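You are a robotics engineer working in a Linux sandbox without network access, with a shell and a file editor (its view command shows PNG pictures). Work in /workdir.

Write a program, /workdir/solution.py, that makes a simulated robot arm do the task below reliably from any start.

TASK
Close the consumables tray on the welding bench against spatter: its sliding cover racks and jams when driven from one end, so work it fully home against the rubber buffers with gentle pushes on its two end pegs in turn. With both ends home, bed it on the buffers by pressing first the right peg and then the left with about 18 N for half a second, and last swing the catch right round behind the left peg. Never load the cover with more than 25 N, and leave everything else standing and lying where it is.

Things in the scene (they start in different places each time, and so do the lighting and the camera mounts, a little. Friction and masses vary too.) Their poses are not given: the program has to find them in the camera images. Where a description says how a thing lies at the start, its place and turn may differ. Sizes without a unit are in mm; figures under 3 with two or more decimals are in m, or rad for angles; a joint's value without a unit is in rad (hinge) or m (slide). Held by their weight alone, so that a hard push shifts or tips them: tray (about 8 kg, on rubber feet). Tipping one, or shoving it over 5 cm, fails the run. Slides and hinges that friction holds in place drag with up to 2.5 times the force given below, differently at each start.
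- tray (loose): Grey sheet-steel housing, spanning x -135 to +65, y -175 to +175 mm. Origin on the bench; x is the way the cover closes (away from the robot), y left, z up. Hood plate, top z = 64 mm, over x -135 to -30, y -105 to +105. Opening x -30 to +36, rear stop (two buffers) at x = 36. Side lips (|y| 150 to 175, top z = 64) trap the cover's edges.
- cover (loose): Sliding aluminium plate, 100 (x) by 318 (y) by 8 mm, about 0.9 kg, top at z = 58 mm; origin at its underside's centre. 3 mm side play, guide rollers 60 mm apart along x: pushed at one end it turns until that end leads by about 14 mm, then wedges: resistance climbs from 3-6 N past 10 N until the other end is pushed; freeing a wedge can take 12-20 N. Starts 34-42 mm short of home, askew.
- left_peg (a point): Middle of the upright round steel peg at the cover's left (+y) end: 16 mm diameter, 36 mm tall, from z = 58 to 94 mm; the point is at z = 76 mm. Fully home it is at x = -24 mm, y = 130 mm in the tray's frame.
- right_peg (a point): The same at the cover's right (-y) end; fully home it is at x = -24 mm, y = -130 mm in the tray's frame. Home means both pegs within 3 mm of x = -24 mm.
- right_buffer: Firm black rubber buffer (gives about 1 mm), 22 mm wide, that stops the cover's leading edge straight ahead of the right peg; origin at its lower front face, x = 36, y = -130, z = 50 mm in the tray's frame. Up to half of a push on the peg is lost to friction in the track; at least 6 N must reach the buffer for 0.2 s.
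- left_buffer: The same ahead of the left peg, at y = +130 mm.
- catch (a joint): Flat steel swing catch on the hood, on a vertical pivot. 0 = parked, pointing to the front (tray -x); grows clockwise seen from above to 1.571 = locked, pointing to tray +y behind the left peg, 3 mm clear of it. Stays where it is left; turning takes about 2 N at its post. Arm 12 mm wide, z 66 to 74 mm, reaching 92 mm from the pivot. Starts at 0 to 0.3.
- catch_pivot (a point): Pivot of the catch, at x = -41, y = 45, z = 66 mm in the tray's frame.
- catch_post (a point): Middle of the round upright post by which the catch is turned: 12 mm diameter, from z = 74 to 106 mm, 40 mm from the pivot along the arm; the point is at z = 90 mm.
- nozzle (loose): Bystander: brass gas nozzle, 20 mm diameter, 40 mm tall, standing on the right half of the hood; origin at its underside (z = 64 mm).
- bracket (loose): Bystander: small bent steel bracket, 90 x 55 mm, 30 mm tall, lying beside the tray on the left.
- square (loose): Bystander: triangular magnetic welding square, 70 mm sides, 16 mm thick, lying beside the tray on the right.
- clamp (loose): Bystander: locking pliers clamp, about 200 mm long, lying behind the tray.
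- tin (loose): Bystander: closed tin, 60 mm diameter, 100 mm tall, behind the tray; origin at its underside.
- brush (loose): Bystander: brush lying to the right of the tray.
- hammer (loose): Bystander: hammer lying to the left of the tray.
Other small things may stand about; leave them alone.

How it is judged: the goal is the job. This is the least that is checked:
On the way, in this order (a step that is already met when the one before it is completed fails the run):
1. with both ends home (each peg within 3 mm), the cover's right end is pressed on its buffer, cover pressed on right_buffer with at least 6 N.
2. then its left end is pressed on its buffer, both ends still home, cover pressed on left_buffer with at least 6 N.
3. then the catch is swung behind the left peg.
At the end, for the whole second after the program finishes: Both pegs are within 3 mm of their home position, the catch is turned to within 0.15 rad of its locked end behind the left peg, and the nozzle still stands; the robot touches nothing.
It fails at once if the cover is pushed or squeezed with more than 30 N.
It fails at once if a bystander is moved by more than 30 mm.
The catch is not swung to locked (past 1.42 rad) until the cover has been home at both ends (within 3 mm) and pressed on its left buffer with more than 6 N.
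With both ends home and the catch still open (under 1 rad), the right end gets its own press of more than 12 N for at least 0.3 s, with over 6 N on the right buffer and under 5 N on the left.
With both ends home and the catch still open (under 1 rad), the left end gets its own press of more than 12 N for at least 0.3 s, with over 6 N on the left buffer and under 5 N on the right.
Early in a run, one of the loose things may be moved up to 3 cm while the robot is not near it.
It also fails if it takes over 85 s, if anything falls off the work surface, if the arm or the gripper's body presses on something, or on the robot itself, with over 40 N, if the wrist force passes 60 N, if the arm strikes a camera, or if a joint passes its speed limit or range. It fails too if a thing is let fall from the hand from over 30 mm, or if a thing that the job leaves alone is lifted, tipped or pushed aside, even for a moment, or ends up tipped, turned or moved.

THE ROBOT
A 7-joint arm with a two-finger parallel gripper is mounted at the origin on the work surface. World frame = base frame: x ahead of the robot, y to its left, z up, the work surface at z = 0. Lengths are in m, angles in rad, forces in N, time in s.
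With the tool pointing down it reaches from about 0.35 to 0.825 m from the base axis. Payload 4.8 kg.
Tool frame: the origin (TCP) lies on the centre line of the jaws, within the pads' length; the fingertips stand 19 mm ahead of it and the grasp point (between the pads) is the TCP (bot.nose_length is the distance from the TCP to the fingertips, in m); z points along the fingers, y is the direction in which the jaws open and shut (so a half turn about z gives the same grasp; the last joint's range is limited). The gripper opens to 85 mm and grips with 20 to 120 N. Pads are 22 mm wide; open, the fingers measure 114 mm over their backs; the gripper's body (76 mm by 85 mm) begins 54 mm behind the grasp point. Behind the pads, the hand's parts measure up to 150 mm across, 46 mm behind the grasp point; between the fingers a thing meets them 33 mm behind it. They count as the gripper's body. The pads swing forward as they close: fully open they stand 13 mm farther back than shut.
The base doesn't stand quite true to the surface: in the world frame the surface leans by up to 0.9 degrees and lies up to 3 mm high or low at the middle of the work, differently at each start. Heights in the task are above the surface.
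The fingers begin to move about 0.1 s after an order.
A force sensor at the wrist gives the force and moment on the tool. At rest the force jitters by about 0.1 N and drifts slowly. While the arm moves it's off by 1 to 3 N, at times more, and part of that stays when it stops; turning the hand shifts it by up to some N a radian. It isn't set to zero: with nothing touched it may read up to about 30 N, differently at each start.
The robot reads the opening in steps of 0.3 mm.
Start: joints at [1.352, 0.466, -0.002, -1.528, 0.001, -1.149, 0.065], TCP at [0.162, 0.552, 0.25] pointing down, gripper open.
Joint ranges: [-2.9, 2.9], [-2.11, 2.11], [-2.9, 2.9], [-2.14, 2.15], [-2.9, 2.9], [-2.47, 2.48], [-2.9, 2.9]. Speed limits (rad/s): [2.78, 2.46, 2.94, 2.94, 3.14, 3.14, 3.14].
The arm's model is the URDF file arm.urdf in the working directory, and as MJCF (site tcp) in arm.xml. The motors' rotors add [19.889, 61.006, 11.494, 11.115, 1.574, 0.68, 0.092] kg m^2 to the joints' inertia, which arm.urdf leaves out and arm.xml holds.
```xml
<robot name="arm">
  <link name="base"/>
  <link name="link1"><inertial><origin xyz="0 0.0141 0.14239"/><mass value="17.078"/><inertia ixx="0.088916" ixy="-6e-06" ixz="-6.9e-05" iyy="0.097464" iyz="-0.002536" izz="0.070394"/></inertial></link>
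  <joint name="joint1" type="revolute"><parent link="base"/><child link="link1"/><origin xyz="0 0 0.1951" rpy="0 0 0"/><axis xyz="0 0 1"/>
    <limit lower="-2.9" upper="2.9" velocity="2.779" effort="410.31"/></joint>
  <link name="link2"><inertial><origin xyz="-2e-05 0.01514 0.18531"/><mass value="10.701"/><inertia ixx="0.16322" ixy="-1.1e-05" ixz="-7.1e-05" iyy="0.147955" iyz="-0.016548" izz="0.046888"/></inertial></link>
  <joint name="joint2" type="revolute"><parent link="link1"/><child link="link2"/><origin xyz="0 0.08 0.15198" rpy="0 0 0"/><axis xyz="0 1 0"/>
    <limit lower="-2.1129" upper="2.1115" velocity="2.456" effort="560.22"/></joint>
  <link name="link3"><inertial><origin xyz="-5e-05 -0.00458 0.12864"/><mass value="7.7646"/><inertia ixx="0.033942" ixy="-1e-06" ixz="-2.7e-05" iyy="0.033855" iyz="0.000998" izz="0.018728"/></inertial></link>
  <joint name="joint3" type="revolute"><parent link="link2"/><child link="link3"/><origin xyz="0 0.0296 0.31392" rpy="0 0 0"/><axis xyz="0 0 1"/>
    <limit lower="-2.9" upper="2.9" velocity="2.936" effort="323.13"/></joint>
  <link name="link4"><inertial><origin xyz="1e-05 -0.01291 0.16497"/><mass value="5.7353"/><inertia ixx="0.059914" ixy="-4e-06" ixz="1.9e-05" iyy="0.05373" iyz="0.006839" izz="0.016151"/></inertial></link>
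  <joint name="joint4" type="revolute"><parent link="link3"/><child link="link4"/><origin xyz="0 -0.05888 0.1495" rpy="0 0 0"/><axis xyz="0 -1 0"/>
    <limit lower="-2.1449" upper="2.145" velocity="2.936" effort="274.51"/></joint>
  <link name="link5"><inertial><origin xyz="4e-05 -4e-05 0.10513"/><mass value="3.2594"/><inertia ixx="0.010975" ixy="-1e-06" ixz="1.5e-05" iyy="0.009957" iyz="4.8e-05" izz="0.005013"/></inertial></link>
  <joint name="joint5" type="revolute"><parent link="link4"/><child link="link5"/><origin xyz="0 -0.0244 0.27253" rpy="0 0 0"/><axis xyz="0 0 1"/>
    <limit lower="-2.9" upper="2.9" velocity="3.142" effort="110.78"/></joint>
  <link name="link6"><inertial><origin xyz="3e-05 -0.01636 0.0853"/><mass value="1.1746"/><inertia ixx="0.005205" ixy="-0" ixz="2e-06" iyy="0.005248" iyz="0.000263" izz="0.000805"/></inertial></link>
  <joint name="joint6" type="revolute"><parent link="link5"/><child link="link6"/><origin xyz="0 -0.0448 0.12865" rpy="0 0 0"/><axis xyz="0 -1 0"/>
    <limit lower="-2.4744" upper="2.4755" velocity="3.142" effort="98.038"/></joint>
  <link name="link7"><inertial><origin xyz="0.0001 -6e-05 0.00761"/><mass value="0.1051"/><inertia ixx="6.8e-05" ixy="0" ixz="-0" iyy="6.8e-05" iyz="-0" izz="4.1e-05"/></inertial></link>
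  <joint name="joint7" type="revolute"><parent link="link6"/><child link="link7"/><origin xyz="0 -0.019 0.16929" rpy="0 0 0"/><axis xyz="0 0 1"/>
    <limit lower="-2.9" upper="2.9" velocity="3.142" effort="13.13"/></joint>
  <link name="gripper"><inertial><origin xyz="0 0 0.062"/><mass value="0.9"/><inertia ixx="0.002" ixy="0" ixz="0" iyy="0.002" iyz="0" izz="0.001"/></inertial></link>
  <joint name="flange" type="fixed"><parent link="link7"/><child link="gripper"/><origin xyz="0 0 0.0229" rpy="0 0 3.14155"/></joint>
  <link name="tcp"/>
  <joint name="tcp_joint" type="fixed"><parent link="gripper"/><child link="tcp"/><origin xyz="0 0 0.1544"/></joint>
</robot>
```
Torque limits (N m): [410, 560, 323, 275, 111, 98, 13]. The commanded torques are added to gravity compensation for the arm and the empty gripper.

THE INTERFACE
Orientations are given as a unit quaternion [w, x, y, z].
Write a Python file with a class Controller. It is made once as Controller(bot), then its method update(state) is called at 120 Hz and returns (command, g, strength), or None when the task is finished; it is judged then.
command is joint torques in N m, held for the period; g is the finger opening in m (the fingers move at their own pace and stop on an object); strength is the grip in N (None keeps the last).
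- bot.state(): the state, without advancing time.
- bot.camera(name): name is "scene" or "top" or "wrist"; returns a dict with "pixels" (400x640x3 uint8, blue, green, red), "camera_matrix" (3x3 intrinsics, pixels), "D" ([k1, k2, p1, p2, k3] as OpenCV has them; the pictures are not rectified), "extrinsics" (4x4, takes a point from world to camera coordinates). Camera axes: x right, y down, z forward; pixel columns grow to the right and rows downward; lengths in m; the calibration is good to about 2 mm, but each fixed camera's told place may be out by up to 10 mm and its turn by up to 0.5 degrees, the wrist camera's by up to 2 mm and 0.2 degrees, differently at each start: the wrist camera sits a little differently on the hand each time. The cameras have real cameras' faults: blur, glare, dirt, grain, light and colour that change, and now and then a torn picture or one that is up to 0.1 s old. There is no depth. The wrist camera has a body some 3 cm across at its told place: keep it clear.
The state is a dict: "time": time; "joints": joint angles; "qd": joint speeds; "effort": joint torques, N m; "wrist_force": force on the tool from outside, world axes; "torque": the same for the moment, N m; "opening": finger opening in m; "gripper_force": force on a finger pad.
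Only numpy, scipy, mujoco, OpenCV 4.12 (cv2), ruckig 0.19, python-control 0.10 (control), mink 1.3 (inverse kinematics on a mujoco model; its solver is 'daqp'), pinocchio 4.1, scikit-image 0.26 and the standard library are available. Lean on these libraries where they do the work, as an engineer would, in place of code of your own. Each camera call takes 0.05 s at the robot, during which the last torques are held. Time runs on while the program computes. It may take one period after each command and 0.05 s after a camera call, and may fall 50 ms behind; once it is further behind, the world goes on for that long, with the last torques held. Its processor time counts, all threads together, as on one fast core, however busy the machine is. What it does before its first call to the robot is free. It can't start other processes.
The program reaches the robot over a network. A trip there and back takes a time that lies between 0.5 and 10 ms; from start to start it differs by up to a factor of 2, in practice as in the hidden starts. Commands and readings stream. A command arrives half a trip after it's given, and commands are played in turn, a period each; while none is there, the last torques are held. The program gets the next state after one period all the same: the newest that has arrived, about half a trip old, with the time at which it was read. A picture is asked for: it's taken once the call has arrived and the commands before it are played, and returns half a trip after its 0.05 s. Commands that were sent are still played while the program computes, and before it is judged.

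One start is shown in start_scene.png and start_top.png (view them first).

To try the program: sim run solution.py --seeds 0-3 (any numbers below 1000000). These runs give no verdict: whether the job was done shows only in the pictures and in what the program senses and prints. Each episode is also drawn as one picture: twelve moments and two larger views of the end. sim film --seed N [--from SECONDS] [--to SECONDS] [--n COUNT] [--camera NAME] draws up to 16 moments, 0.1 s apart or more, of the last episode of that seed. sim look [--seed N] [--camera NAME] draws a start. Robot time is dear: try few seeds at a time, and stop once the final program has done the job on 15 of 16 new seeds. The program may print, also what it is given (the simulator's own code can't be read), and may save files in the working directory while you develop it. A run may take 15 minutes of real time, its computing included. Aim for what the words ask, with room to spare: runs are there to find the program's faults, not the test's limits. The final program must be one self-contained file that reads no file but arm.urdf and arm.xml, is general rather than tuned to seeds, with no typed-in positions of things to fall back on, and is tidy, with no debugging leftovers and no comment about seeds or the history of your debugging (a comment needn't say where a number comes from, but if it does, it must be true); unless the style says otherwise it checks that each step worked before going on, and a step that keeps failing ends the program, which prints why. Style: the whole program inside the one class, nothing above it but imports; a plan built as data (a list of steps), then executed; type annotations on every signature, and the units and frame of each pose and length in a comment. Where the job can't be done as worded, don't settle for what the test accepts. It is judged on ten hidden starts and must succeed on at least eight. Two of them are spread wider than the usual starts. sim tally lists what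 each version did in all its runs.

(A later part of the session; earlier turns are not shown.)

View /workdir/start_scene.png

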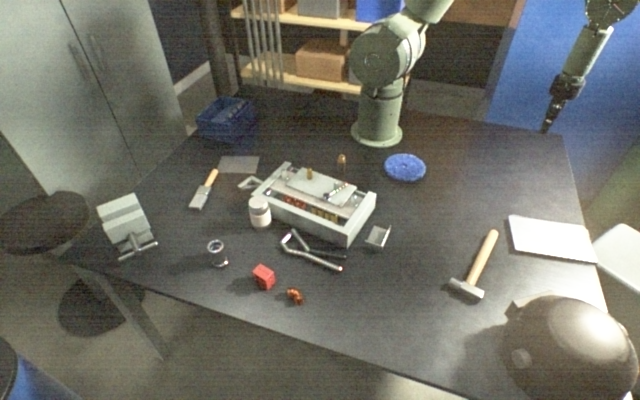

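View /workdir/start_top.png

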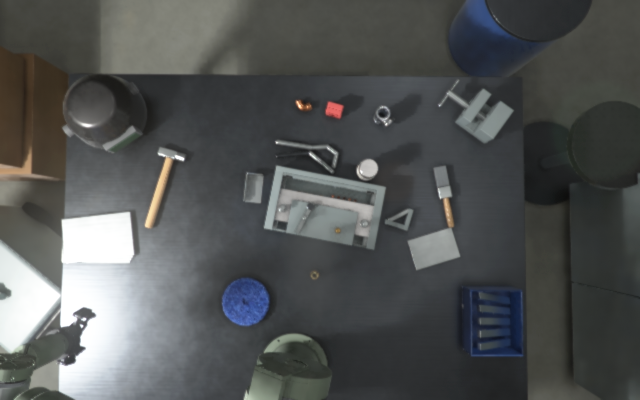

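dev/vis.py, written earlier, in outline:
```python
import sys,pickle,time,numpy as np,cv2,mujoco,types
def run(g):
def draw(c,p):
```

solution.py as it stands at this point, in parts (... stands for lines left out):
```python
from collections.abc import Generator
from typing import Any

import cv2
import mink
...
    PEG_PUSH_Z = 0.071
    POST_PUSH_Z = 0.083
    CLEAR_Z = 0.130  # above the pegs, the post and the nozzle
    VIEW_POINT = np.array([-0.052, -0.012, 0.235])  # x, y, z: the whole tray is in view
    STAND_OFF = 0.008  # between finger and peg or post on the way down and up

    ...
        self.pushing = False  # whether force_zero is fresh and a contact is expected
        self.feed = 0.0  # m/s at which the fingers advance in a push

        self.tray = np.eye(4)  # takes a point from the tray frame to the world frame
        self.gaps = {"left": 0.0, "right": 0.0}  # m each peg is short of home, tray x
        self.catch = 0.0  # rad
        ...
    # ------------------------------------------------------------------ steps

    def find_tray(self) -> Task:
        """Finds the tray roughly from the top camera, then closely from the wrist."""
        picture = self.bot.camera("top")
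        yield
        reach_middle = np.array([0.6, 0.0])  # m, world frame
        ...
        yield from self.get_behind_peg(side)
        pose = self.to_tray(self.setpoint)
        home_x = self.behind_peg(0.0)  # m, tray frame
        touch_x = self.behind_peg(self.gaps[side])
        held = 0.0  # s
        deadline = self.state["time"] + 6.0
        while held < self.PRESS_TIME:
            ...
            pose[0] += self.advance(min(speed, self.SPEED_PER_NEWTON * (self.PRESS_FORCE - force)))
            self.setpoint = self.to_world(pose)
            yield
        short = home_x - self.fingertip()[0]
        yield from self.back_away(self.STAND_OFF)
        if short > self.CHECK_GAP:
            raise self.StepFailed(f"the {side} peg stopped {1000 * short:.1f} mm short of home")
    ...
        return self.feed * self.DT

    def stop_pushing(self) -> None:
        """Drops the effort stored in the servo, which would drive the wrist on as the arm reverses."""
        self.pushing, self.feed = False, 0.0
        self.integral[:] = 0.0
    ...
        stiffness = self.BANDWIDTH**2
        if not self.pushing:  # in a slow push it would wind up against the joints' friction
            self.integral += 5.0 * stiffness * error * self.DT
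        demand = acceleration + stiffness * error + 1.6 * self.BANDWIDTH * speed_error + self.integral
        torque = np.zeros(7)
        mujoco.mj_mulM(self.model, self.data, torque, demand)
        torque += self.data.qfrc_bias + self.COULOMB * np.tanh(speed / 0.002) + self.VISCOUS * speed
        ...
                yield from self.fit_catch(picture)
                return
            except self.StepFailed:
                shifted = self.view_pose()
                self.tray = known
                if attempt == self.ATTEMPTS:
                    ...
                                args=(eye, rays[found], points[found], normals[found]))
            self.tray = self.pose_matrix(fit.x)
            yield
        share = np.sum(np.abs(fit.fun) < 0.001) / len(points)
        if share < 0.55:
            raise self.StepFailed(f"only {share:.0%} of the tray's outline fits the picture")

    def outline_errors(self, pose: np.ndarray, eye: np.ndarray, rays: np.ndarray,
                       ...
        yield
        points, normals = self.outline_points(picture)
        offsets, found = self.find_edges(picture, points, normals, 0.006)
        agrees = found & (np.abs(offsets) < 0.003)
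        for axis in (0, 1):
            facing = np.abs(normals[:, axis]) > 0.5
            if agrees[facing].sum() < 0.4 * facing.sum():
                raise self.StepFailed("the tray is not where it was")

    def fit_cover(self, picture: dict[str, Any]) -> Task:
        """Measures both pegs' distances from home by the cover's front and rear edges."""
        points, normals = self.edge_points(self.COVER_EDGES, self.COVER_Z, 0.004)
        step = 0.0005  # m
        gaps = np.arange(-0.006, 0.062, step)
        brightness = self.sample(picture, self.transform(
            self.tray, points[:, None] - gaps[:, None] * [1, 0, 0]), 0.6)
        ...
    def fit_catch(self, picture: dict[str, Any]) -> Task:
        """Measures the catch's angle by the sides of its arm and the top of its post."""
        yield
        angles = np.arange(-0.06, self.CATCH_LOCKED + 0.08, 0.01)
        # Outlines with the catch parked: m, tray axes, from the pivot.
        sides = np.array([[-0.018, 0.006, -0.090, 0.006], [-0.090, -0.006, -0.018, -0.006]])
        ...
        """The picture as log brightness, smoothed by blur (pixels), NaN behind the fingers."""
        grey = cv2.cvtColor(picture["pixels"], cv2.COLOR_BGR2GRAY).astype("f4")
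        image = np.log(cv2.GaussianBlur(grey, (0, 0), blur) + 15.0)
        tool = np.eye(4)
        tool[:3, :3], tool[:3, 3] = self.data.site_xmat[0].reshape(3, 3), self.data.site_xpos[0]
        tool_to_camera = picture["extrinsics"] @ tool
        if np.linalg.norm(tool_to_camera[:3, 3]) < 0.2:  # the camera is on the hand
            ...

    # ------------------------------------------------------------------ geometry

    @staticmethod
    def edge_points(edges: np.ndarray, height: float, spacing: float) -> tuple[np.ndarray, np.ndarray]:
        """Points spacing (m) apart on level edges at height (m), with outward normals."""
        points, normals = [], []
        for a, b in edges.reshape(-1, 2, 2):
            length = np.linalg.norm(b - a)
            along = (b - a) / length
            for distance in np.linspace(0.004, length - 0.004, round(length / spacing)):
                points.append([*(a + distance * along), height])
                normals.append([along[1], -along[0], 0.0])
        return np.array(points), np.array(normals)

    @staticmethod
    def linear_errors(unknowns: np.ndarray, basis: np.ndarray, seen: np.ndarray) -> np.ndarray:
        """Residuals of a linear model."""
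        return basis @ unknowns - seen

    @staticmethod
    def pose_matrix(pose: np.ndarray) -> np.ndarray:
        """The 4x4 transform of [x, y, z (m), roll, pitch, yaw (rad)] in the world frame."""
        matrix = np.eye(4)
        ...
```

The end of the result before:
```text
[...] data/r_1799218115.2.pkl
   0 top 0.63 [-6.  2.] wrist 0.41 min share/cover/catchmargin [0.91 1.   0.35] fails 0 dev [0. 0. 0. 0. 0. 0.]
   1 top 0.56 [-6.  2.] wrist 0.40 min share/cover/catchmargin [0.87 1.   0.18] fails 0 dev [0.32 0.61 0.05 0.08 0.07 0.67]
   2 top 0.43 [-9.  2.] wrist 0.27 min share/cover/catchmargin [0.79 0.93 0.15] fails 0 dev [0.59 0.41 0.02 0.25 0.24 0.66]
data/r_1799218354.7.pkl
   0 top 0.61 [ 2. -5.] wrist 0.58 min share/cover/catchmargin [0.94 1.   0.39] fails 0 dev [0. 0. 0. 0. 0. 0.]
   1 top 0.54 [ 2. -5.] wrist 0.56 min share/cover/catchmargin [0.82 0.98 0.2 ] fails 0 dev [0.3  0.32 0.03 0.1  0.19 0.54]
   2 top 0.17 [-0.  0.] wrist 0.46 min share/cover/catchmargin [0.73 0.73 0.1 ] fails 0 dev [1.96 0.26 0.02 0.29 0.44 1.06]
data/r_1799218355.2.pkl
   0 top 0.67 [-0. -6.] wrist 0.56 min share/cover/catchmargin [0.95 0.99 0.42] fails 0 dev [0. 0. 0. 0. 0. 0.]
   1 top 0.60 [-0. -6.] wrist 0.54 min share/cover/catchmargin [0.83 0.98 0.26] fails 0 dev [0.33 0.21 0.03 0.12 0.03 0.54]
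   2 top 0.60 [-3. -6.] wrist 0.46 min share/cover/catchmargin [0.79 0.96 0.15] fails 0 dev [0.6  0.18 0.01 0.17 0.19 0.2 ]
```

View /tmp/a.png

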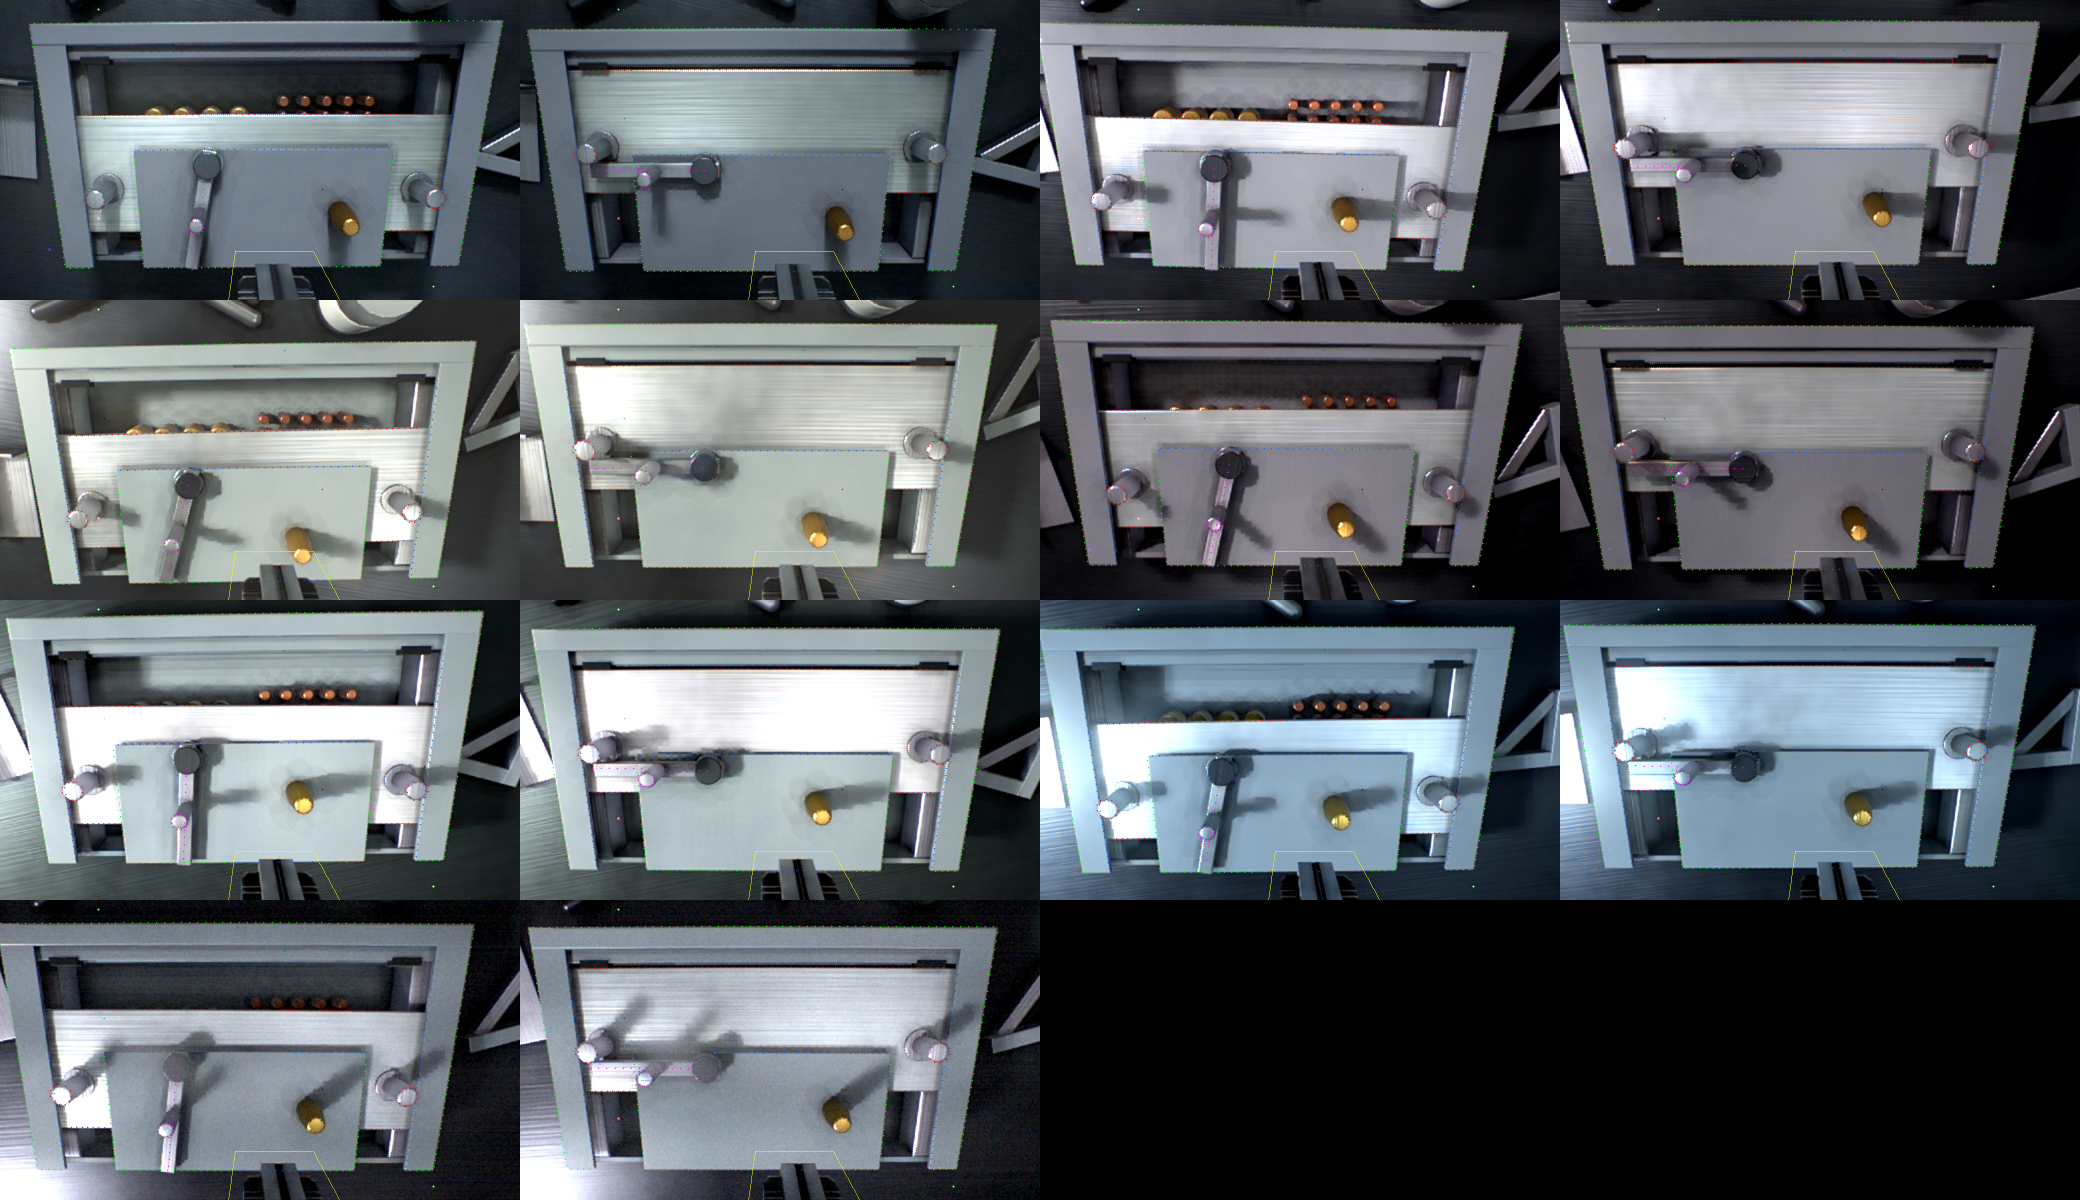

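```bash
cd /workdir; python - <<'E'
s=open('solution.py').read()
def rep(a,b,n=1):
    global s
    assert s.count(a)==n,(a,s.count(a)); s=s.replace(a,b)
rep("from typing import Any\n","from itertools import cycle\nfrom typing import Any\n")
rep('''from the top camera, then closely from the wrist."""
        picture = self.bot.camera("top")''','''from a fixed camera, then closely from the wrist."""
        picture = self.bot.camera(next(self.fixed_cameras))''')
rep("""        self.tray = np.eye(4)""","""        self.fixed_cameras = cycle(("top", "scene"))  # each attempt takes the next
        self.tray = np.eye(4)""")
rep("""        share = np.sum(np.abs(fit.fun) < 0.001) / len(points)
        if share < 0.55:
""","""        agrees = found.copy()
        agrees[found] = np.abs(fit.fun[:-2]) < 0.001
        share = self.agreement(agrees, normals)
        if share < 0.5:
""")
rep("""        agrees = found & (np.abs(offsets) < 0.003)
        for axis in (0, 1):
            facing = np.abs(normals[:, axis]) > 0.5
            if agrees[facing].sum() < 0.4 * facing.sum():
                raise self.StepFailed("the tray is not where it was")
""","""        if self.agreement(found & (np.abs(offsets) < 0.003), normals) < 0.4:
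            raise self.StepFailed("the tray is not where it was")
""")
rep("""    @staticmethod
    def linear_errors""",'''    @staticmethod
    def agreement(agrees: np.ndarray, normals: np.ndarray) -> float:
        """The share of edge points that agree, in the worse of the tray's x and y directions."""
        facing = np.abs(normals[:, :2]) > 0.5
        return float(np.min(facing[agrees].sum(axis=0) / np.maximum(facing.sum(axis=0), 1)))

    @staticmethod
    def linear_errors''')
rep("[-0.052, -0.012, 0.235]","[-0.050, -0.012, 0.245]")
rep('''"""Drops the effort stored in the servo, which would drive the wrist on as the arm reverses."""''','''"""Drops the servo's stored effort, which would drive the wrist on as the arm reverses."""''')
rep("""        demand = acceleration + stiffness * error + 1.6 * self.BANDWIDTH * speed_error + self.integral
""","""        damping = 1.6 * self.BANDWIDTH
        demand = acceleration + stiffness * error + damping * speed_error + self.integral
""")
rep("""    def edge_points(edges: np.ndarray, height: float, spacing: float) -> tuple""","""    def edge_points(edges: np.ndarray, height: float,
                    spacing: float) -> tuple""")
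rep("""        touch_x = self.behind_peg(self.gaps[side])
""","""        touch_x = self.behind_peg(self.gaps[side])  # m, tray frame
""")
rep("""        short = home_x - self.fingertip()[0]
""","""        short = home_x - self.fingertip()[0]  # m, tray x
""")
rep("gaps = np.arange(-0.006, 0.062, step)","gaps = np.arange(-0.006, 0.062, step)  # m, tray x")
rep("angles = np.arange(-0.06, self.CATCH_LOCKED + 0.08, 0.01)","angles = np.arange(-0.06, self.CATCH_LOCKED + 0.08, 0.01)  # rad")
rep("shifted = self.view_pose()","shifted = self.view_pose()  # hand pose, world frame")
rep("""        tool = np.eye(4)
""","""        tool = np.eye(4)  # m, tool frame to world frame
""")
open('solution.py','w').write(s)
E
awk 'length>100{print FILENAME": "FNR}' solution.py
python - <<'E'
import sys,pickle,glob,types,numpy as np,mujoco
sys.path.insert(0,'dev'); import vis
c=vis.Controller(types.SimpleNamespace(nose_length=.019)); P=pickle.load(open(glob.glob('data/probe*')[0],'rb'))
for n in('top','scene'): print(vis.run(c.search_tray(P[n],np.array([.6,0]),.27,np.arange(-.9,.91,.04))),c.tray[:2,3],c.heading(c.tray))
E
sed -i 's/share < 0.55/share < 0.5/g' dev/margin.py; python dev/margin.py data/r_* | cut -c1-110; sim run solution.py --seeds 100-103
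```

```text
38/700ms [ 0.576 -0.006] 0.220000000000001
14/631ms [ 0.591 -0.021] 0.220000000000001
data/r_1799217548.3.pkl
   0 top 0.59 [-5. 16.] wrist 0.59 min share/cover/catchmargin [0.97 0.97 0.32] fails 0 dev [0. 0. 0. 0. 0. 0.
   1 top 0.51 [-5. 16.] wrist 0.57 min share/cover/catchmargin [0.89 0.91 0.26] fails 0 dev [0.32 0.47 0.02 0.
   2 top 0.16 [-0.  0.] wrist 0.50 min share/cover/catchmargin [0.81 0.9  0.09] fails 0 dev [0.15 0.07 0.01 0.
data/r_1799217810.0.pkl
   0 top 0.60 [ 1. -9.] wrist 0.59 min share/cover/catchmargin [0.87 0.99 0.32] fails 0 dev [0. 0. 0. 0. 0. 0.
   1 top 0.53 [ 1. -9.] wrist 0.61 min share/cover/catchmargin [0.78 0.98 0.19] fails 0 dev [0.26 0.21 0.02 0.
   2 top 0.20 [-0. -0.] wrist 0.49 min share/cover/catchmargin [0.77 0.82 0.04] fails 0 dev [0.66 0.27 0.01 0.
data/r_1799217815.7.pkl
   0 top 0.58 [13.  3.] wrist 0.59 min share/cover/catchmargin [0.9  0.99 0.26] fails 0 dev [0. 0. 0. 0. 0. 0.
   1 top 0.52 [13.  6.] wrist 0.58 min share/cover/catchmargin [0.84 0.97 0.15] fails 0 dev [0.28 0.15 0.01 0.
   2 top 0.30 [13.  3.] wrist 0.42 min share/cover/catchmargin [0.7  0.46 0.01] fails 0 dev [0.86 0.39 0.04 0.
data/r_1799218111.0.pkl
   0 top 0.61 [-2.  3.] wrist 0.62 min share/cover/catchmargin [0.92 0.99 0.28] fails 0 dev [0. 0. 0. 0. 0. 0.
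   1 top 0.55 [-2.  3.] wrist 0.61 min share/cover/catchmargin [0.81 0.96 0.21] fails 0 dev [0.27 0.27 0.01 0.
   2 top 0.27 [-5. -0.] wrist 0.57 min share/cover/catchmargin [0.87 0.9  0.12] fails 0 dev [0.23 0.34 0.01 0.
data/r_1799218115.2.pkl
   0 top 0.63 [-6.  2.] wrist 0.41 min share/cover/catchmargin [0.85 1.   0.35] fails 0 dev [0. 0. 0. 0. 0. 0.
   1 top 0.56 [-6.  2.] wrist 0.40 min share/cover/catchmargin [0.78 1.   0.18] fails 0 dev [0.32 0.61 0.05 0.
   2 top 0.43 [-9.  2.] wrist 0.27 min share/cover/catchmargin [0.64 0.93 0.15] fails 0 dev [0.59 0.41 0.02 0.
data/r_1799218354.7.pkl
   0 top 0.61 [ 2. -5.] wrist 0.58 min share/cover/catchmargin [0.87 1.   0.39] fails 0 dev [0. 0. 0. 0. 0. 0.
   1 top 0.54 [ 2. -5.] wrist 0.56 min share/cover/catchmargin [0.7  0.98 0.2 ] fails 0 dev [0.3  0.32 0.03 0.
   2 top 0.17 [-0.  0.] wrist 0.46 min share/cover/catchmargin [0.54 0.73 0.1 ] fails 0 dev [1.96 0.26 0.02 0.
data/r_1799218355.2.pkl
   0 top 0.67 [-0. -6.] wrist 0.56 min share/cover/catchmargin [0.91 0.99 0.42] fails 0 dev [0. 0. 0. 0. 0. 0.
   1 top 0.60 [-0. -6.] wrist 0.54 min share/cover/catchmargin [0.7  0.98 0.26] fails 0 dev [0.33 0.21 0.03 0.
   2 top 0.60 [-3. -6.] wrist 0.46 min share/cover/catchmargin [0.72 0.96 0.15] fails 0 dev [0.6  0.18 0.01 0.
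seed 100: ran (43.04 s)
  peaks (forces smoothed over 0.04 s; joint_speed as a share of its limit): {'wrist_N': 18.68, 'joint_speed': 0.55}
  printed:
    Done: pegs left 0.1 mm and right -0.3 mm short of home, catch at 1.59 rad.
seed 101: ran (47.96 s)
  peaks (forces smoothed over 0.04 s; joint_speed as a share of its limit): {'wrist_N': 19.13, 'joint_speed': 0.55}
  printed:
    Done: pegs left 0.0 mm and right -0.0 mm short of home, catch at 1.59 rad.
seed 102: ran (47.04 s)
  peaks (forces smoothed over 0.04 s; joint_speed as a share of its limit): {'wrist_N': 17.95, 'joint_speed': 0.55}
  printed:
    Done: pegs left 0.0 mm and right -0.0 mm short of home, catch at 1.59 rad.
seed 103: ran (47.18 s)
  peaks (forces smoothed over 0.04 s; joint_speed as a share of its limit): {'wrist_N': 18.39, 'joint_speed': 0.55}
  printed:
    Done: pegs left -0.0 mm and right -0.0 mm short of home, catch at 1.57 rad.
seed 100 drawn, picture: /workdir/pics/film_15_100.png
seed 101 drawn, picture: /workdir/pics/film_15_101.png
seed 102 drawn, picture: /workdir/pics/film_15_102.png
seed 103 drawn, picture: /workdir/pics/film_15_103.png
4 run
```

View /workdir/pics/film_15_101.png

```bash
cd /workdir; sim film --seed 101 --from 28 --to 45 --n 16 --camera wrist; sed -n 1,290p solution.py
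```

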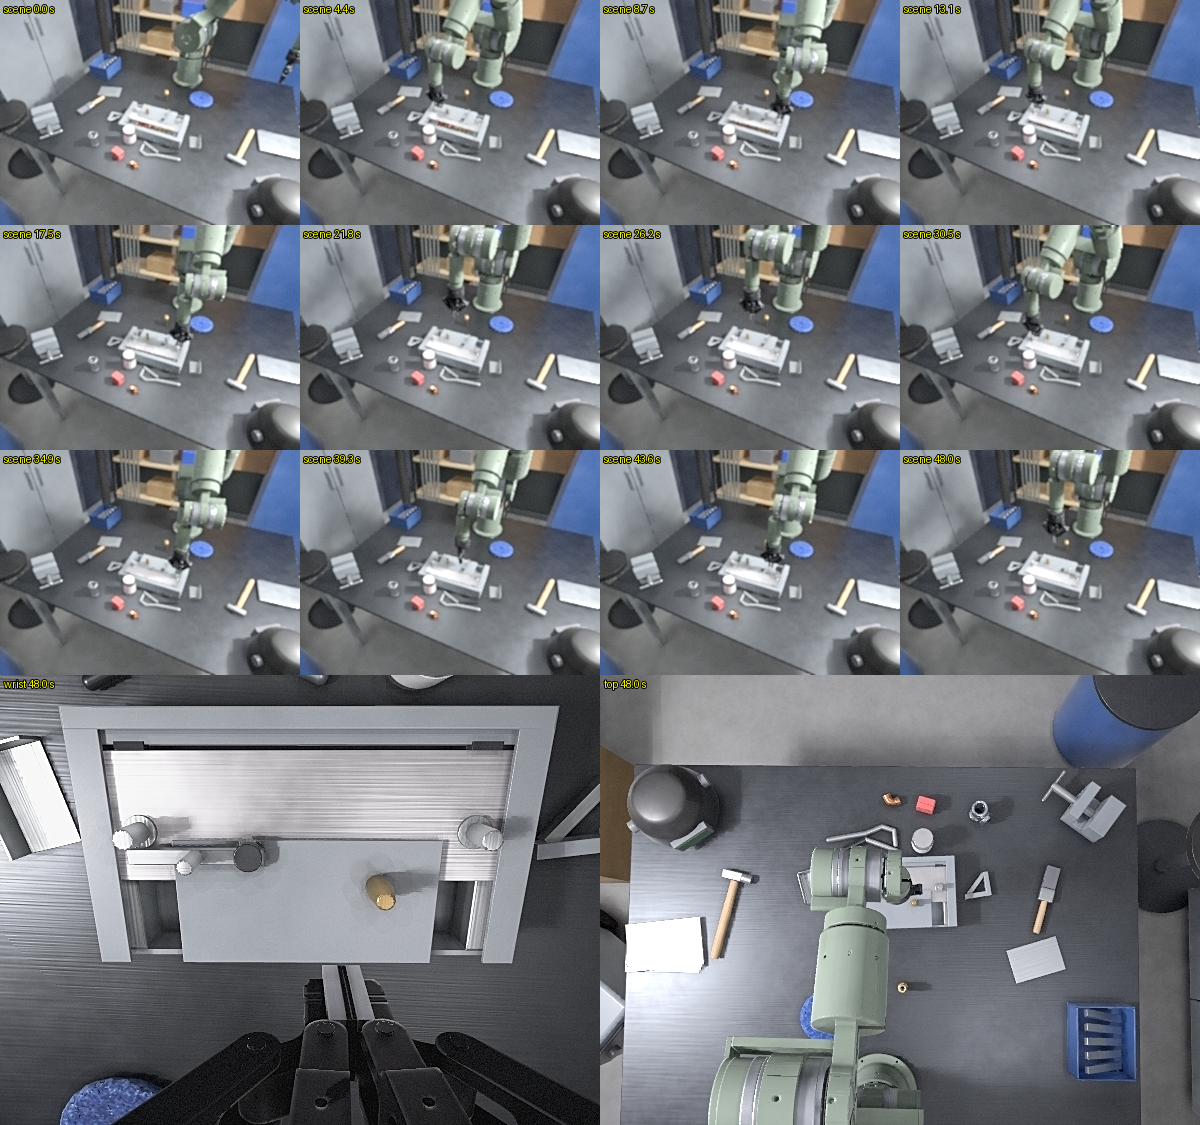

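```text
picture: /workdir/pics/part_0_101.png
from collections.abc import Generator
from itertools import cycle
from typing import Any

import cv2
import mink
import mujoco
import numpy as np
import ruckig
from scipy.optimize import least_squares
from scipy.spatial.transform import Rotation


class Controller:
    """Works the tray's cover home, beds it on its buffers and swings the catch.

    The shut fingers push with their side. Between pushes the wrist camera measures
    the tray and how far each end of the cover still has to go.

    Units are m, rad, N and s. The world frame is the robot's base frame. The tray
    frame has its origin on the bench, x the way the cover closes, y left and z up.
    A hand pose is [x, y, z, yaw] of the TCP with the fingers pointing down, yaw being
    the heading of the tool's x axis. Whatever takes time is a generator that is
    advanced once per control period.
    """

    class StepFailed(Exception):
        """A step did not have the effect it should have."""

    Task = Generator[None, None, Any]

    # ---- The tray (lengths in m, tray frame) ----
    RIM_Z = 0.064
    COVER_Z = 0.058
    RIM_EDGES = np.array([  # x0, y0, x1, y1 at RIM_Z, the metal on the left-hand side
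        [65, -175, 65, 175], [65, 175, -135, 175], [-135, -175, 65, -175],
        [-135, 175, -135, 150], [-135, 105, -135, -105], [-135, -150, -135, -175],
        [-135, 150, 35, 150], [35, -150, -135, -150],
        [-30, 105, -135, 105], [-135, -105, -30, -105], [-30, -105, -30, 105],
    ]) / 1000
    COVER_EDGES = np.array([  # the same at COVER_Z, with the cover home
        [36, -145, 36, 145], [-64, 146, -64, 109], [-64, -109, -64, -146],
    ]) / 1000
    PEG_HOME_X = -0.024
    PEG_Y = {"left": 0.130, "right": -0.130}
    PEG_RADIUS = 0.008
    PIVOT = np.array([-0.041, 0.045])  # x, y
    POST_ARM = 0.040  # from the pivot to the post
    POST_RADIUS = 0.006
    POST_TOP_Z = 0.106
    CATCH_Z = 0.074  # top of the catch's arm
    CATCH_LOCKED = np.pi / 2  # rad

    # ---- The hand's places (m; heights are the fingertips', tray frame) ----
    PAD_HALF_WIDTH = 0.011  # from the TCP to the pushing face, along tool x
    PEG_PUSH_Z = 0.071
    POST_PUSH_Z = 0.083
    CLEAR_Z = 0.130  # above the pegs, the post and the nozzle
    VIEW_POINT = np.array([-0.050, -0.012, 0.245])  # x, y, z: the whole tray is in view
    STAND_OFF = 0.008  # between finger and peg or post on the way down and up

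    # ---- Pushing ----
    LEAD = 0.010  # m by which one end is taken past the other; it wedges at 0.014
    HOME_GAP = 0.0015  # m short of home at which an end needs no further push
    CHECK_GAP = 0.0025  # m short of home at which the catch still clears the left peg
    PUSH_SPEED = 0.020  # m/s
    CREEP_SPEED = 0.004  # m/s, where a stop is expected
    CREEP_ZONE = 0.005  # m ahead of the expected stop
    SPEED_PER_NEWTON = 0.0006  # m/s for each N left below the allowed force
    WEDGE_FORCE = 11.0  # N: a leading end that resists this much is wedging
    MAX_FORCE = 22.0  # N: the most that is used, enough to free a wedge
    SEAT_FORCE = 4.0  # N above the sliding drag that shows a stop has been met
    PRESS_FORCE = 18.0  # N
    PRESS_TIME = 0.55  # s
    BUMP_FORCE = 12.0  # N that is taken for a collision on the way down
    MAX_PUSHES = 11
    ATTEMPTS = 3
    EARLY = 15.0  # s during which the tray is checked again just before each touch
    DEADLINE = 82.0  # s

    # ---- The arm ----
    DT = 1 / 120  # s
    BANDWIDTH = 38.0  # rad/s
    COULOMB = np.array([21.0, 31.0, 13.0, 22.0, 7.5, 5.7, 0.7])  # N m
    VISCOUS = np.array([20.0, 32.0, 20.0, 27.0, 3.0, 2.6, 0.28])  # N m s/rad
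    TORQUE_LIMIT = 0.7 * np.array([410, 560, 323, 275, 111, 98, 13])  # N m
    GRIP = 20.0  # N

    def __init__(self, bot: Any) -> None:
        cv2.setNumThreads(1)
        self.bot = bot
        self.model = mujoco.MjModel.from_xml_path("arm.xml")
        self.model.opt.gravity[:] = 0  # the robot compensates gravity itself
        self.data = mujoco.MjData(self.model)
        self.ik = mink.Configuration(self.model)
        self.ik_hand = mink.FrameTask("tcp", "site", 1.0, 1.0)
        self.ik_elbow = mink.DofFreezingTask(self.model, [2])
        self.ik_limits = [mink.ConfigurationLimit(self.model)]

        self.state: dict[str, Any] = {}
        self.setpoint = np.zeros(4)  # hand pose, world frame
        self.joint_speed = np.zeros(7)  # rad/s, of the setpoint
        self.integral = np.zeros(7)  # rad/s^2
        self.force = np.zeros(3)  # N, world axes, smoothed
        self.force_zero = np.zeros(3)  # N, world axes
        self.pushing = False  # whether force_zero is fresh and a contact is expected
        self.feed = 0.0  # m/s at which the fingers advance in a push

        self.fixed_cameras = cycle(("top", "scene"))  # each attempt takes the next
        self.tray = np.eye(4)  # takes a point from the tray frame to the world frame
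        self.gaps = {"left": 0.0, "right": 0.0}  # m each peg is short of home, tray x
        self.catch = 0.0  # rad
        self.touch_offset = np.zeros(3)  # m, tray axes: where things are felt less where seen
        self.seat_force = dict.fromkeys(self.PEG_Y, self.SEAT_FORCE)  # N

        self.plan = [
            ("find the tray", self.find_tray, ()),
            ("work the cover home", self.close_cover, ()),
            ("bed the right end", self.bed_end, ("right",)),
            ("bed the left end", self.bed_end, ("left",)),
            ("check the cover", self.check_cover, ()),
            ("swing the catch", self.swing_catch, ()),
            ("check the cover again", self.check_cover, ()),
        ]
        self.program = self.execute()

    def update(self, state: dict[str, Any]) -> tuple[np.ndarray, float, float] | None:
        """Advances the plan by one period and returns the command for it."""
        first = not self.state
        self.state = state
        self.data.qpos[:] = state["joints"]
        self.data.qvel[:] = state["qd"]
        mujoco.mj_forward(self.model, self.data)
        self.force += (1.0 if first else 0.4) * (state["wrist_force"] - self.force)
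        if first:
            self.hold_start_pose()
        if state["time"] > self.DEADLINE:
            print("Stopped: out of time.")
            return None
        try:
            next(self.program)
        except StopIteration:
            return None
        return self.servo(), 0.0, self.GRIP

    def execute(self) -> Task:
        """Runs the plan's steps in order, repeating a step that fails."""
        yield from self.wait(0.05)
        for name, step, arguments in self.plan:
            for attempt in range(1, self.ATTEMPTS + 1):
                try:
                    yield from step(*arguments)
                    break
                except self.StepFailed as reason:
                    print(f"Attempt {attempt} to {name} failed: {reason}.")
                    yield from self.lift_clear()
            else:
                print(f"Stopped: could not {name}.")
                return
        print(f"Done: pegs {self.describe_gaps()}, catch at {self.catch:.2f} rad.")

    # ------------------------------------------------------------------ steps

    def find_tray(self) -> Task:
        """Finds the tray roughly from a fixed camera, then closely from the wrist."""
        picture = self.bot.camera(next(self.fixed_cameras))
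        yield
        reach_middle = np.array([0.6, 0.0])  # m, world frame
        yield from self.search_tray(picture, reach_middle, 0.27, np.arange(-0.9, 0.91, 0.04))
        yield from self.survey(search=True)

    def close_cover(self) -> Task:
        """Pushes the trailing peg a little past the other until both are home."""
        for _ in range(self.MAX_PUSHES):
            trailing, leading = sorted(self.gaps, key=self.gaps.get, reverse=True)
            if self.gaps[trailing] < self.HOME_GAP:
                return
            before = dict(self.gaps)
            yield from self.get_behind_peg(trailing)
            yield from self.push_peg(trailing, self.gaps[leading])
            felt_x = self.fingertip()[0]  # m, tray frame
            yield from self.back_away(self.STAND_OFF / 2)
            yield from self.survey()
            if before[trailing] - self.gaps[trailing] < 0.0005:
                raise self.StepFailed(f"the cover did not move, pegs {self.describe_gaps()}")
            # The peg stays where the finger left it, which shows the camera's error along x.
            error = felt_x - self.behind_peg(self.gaps[trailing])
            self.touch_offset[0] = np.clip(self.touch_offset[0] + 0.8 * error, -0.004, 0.004)
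        raise self.StepFailed(f"too many pushes, pegs {self.describe_gaps()}")

    def bed_end(self, side: str) -> Task:
        """Presses one peg with PRESS_FORCE for PRESS_TIME."""
        yield from self.get_behind_peg(side)
        pose = self.to_tray(self.setpoint)
        home_x = self.behind_peg(0.0)  # m, tray frame
        touch_x = self.behind_peg(self.gaps[side])  # m, tray frame
        held = 0.0  # s
        deadline = self.state["time"] + 6.0
        while held < self.PRESS_TIME:
            force = self.resistance()
            if force > self.MAX_FORCE or pose[0] > home_x + 0.010 or self.state["time"] > deadline:
                yield from self.back_away(self.STAND_OFF)
                raise self.StepFailed(f"no steady press on the {side} peg ({force:.1f} N)")
            held = held + self.DT if abs(force - self.PRESS_FORCE) < 2.0 else 0.0
            speed = self.speed_towards(touch_x - pose[0])
            pose[0] += self.advance(min(speed, self.SPEED_PER_NEWTON * (self.PRESS_FORCE - force)))
            self.setpoint = self.to_world(pose)
            yield
        short = home_x - self.fingertip()[0]  # m, tray x
        yield from self.back_away(self.STAND_OFF)
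        if short > self.CHECK_GAP:
            raise self.StepFailed(f"the {side} peg stopped {1000 * short:.1f} mm short of home")

    def check_cover(self) -> Task:
        """Confirms that both ends are home, so that the catch clears the left peg."""
        yield from self.survey()
        if max(self.gaps.values()) > self.CHECK_GAP:
            raise self.StepFailed(f"pegs {self.describe_gaps()}")

    def swing_catch(self) -> Task:
        """Pushes the post round its arc, the hand turning with it, up to the stop."""
        start = -self.STAND_OFF / self.POST_ARM  # rad: behind the post even when fully parked
        yield from self.descend_to(self.behind_post(start))
        near_stop = self.CATCH_LOCKED - 0.16  # rad
        for (angle,) in self.profile([start], [near_stop], [0.7], [2.0], [15.0]):
            if np.linalg.norm(self.force - self.force_zero) > self.MAX_FORCE - 4:
                yield from self.back_away(self.STAND_OFF)
                raise self.StepFailed(f"the catch is blocked at {angle:.2f} rad")
            self.setpoint = self.to_world(self.behind_post(angle))
            yield

        # Turning the hand has shifted the force reading, so it is zeroed again off the post.
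        angle = near_stop - 0.06
        self.stop_pushing()
        yield from self.move(self.to_world(self.behind_post(angle)))
        yield from self.zero_force()
        while self.resistance() < 9.0 and angle < self.CATCH_LOCKED + 0.15:
            angle += self.advance(1.25 * self.CREEP_SPEED) / self.POST_ARM
            self.setpoint = self.to_world(self.behind_post(angle))
            yield
        yield from self.back_away(self.STAND_OFF)
        yield from self.survey()
        if self.catch < self.CATCH_LOCKED - 0.08:
            raise self.StepFailed(f"the catch stands at {self.catch:.2f} rad")

    # ------------------------------------------------------------------ pushing

    def get_behind_peg(self, side: str) -> Task:
        """Brings the fingers down behind a peg."""
        yield from self.lift_clear()
        if self.state["time"] < self.EARLY:
            yield from self.move(self.to_world(self.peg_approach(side, self.CLEAR_Z)))
            yield from self.wait(0.12)
            try:
                yield from self.confirm_tray(self.bot.camera("wrist"))
            except self.StepFailed as reason:
                print(f"Looking again: {reason}.")
                yield from self.survey(search=True)
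        yield from self.descend_to(self.peg_approach(side, self.PEG_PUSH_Z))

    def push_peg(self, side: str, other_gap: float) -> Task:
        """Pushes a peg until it leads the other by LEAD, wedges or meets its buffer.

        other_gap is how far the other peg is short of home (m, tray x).
        """
        pose = self.to_tray(self.setpoint)
        home_x = self.behind_peg(0.0)  # this and the next two: m, tray frame
        level_x = self.behind_peg(other_gap)
        goal_x = level_x + self.LEAD
        if goal_x > home_x - 0.001:
            goal_x = home_x + 0.005  # the buffer, not the position, ends this push
        drag, stalled = 0.0, 0.0  # N, s
        while pose[0] < goal_x - 0.0002 and stalled < 0.6:
            force = self.resistance()
            near_home = pose[0] > home_x - self.CREEP_ZONE
            if not near_home:
                drag += 0.1 * (force - drag)
            if near_home and force > min(max(drag, 4.0) + self.seat_force[side], self.PRESS_FORCE):
                self.seat_force[side] += self.SEAT_FORCE  # firmer, should it need another push
                return
            if force > self.MAX_FORCE:
                return
            if pose[0] > level_x + self.LEAD / 2 and force > self.WEDGE_FORCE:
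                return
            speed = min(self.speed_towards(home_x - pose[0]),
                        np.sqrt(0.4 * (goal_x - pose[0])),
                        2 * self.SPEED_PER_NEWTON * (self.MAX_FORCE - force))
            stalled = stalled + self.DT if speed < 0.001 else 0.0
            pose[0] += self.advance(speed)
            self.setpoint = self.to_world(pose)
```

View /workdir/pics/part_0_101.png

```bash
cd /workdir; sim run solution.py --seeds 104-109 | grep -v printed
```

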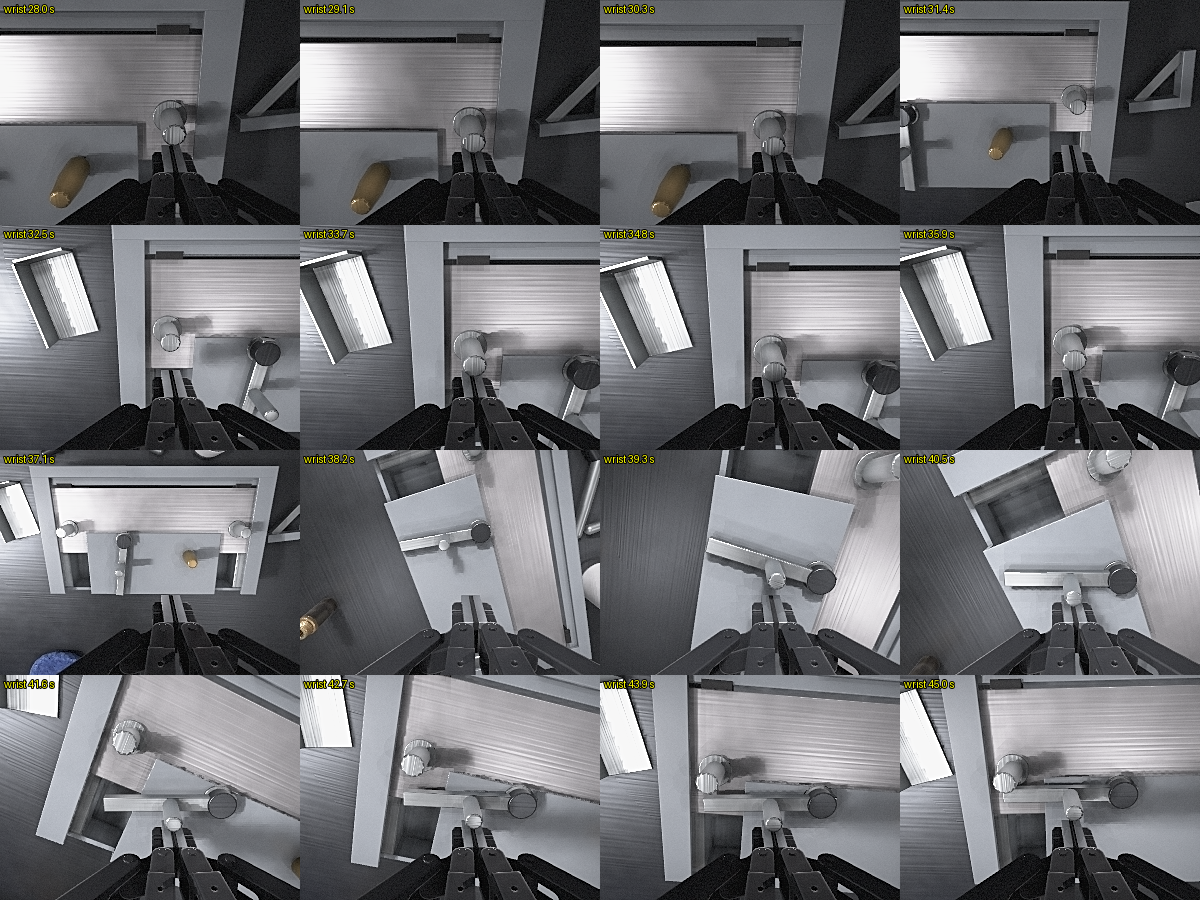

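```text
seed 104: ran (47.47 s)
  peaks (forces smoothed over 0.04 s; joint_speed as a share of its limit): {'wrist_N': 18.06, 'joint_speed': 0.55}
    Done: pegs left 0.0 mm and right -0.0 mm short of home, catch at 1.59 rad.
seed 105: ran (46.86 s)
  peaks (forces smoothed over 0.04 s; joint_speed as a share of its limit): {'wrist_N': 19.0, 'joint_speed': 0.55}
    Done: pegs left 0.0 mm and right -0.0 mm short of home, catch at 1.59 rad.
seed 106: ran (43.41 s)
  peaks (forces smoothed over 0.04 s; joint_speed as a share of its limit): {'wrist_N': 18.73, 'joint_speed': 0.55}
    Done: pegs left 0.0 mm and right -0.0 mm short of home, catch at 1.57 rad.
seed 107: ran (47.46 s)
  peaks (forces smoothed over 0.04 s; joint_speed as a share of its limit): {'wrist_N': 18.65, 'joint_speed': 0.56}
    Done: pegs left -0.1 mm and right -0.1 mm short of home, catch at 1.58 rad.
seed 108: ran (47.93 s)
  peaks (forces smoothed over 0.04 s; joint_speed as a share of its limit): {'wrist_N': 18.83, 'joint_speed': 0.55}
    Done: pegs left -0.1 mm and right 0.1 mm short of home, catch at 1.56 rad.
seed 109: ran (47.33 s)
  peaks (forces smoothed over 0.04 s; joint_speed as a share of its limit): {'wrist_N': 18.26, 'joint_speed': 0.55}
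    Done: pegs left 0.0 mm and right -0.0 mm short of home, catch at 1.56 rad.
seed 104 drawn, picture: /workdir/pics/film_21_104.png
seed 105 drawn, picture: /workdir/pics/film_21_105.png
seed 106 drawn, picture: /workdir/pics/film_21_106.png
seed 107 drawn, picture: /workdir/pics/film_21_107.png
seed 108 drawn, picture: /workdir/pics/film_21_108.png
seed 109 drawn, picture: /workdir/pics/film_21_109.png
6 run
```

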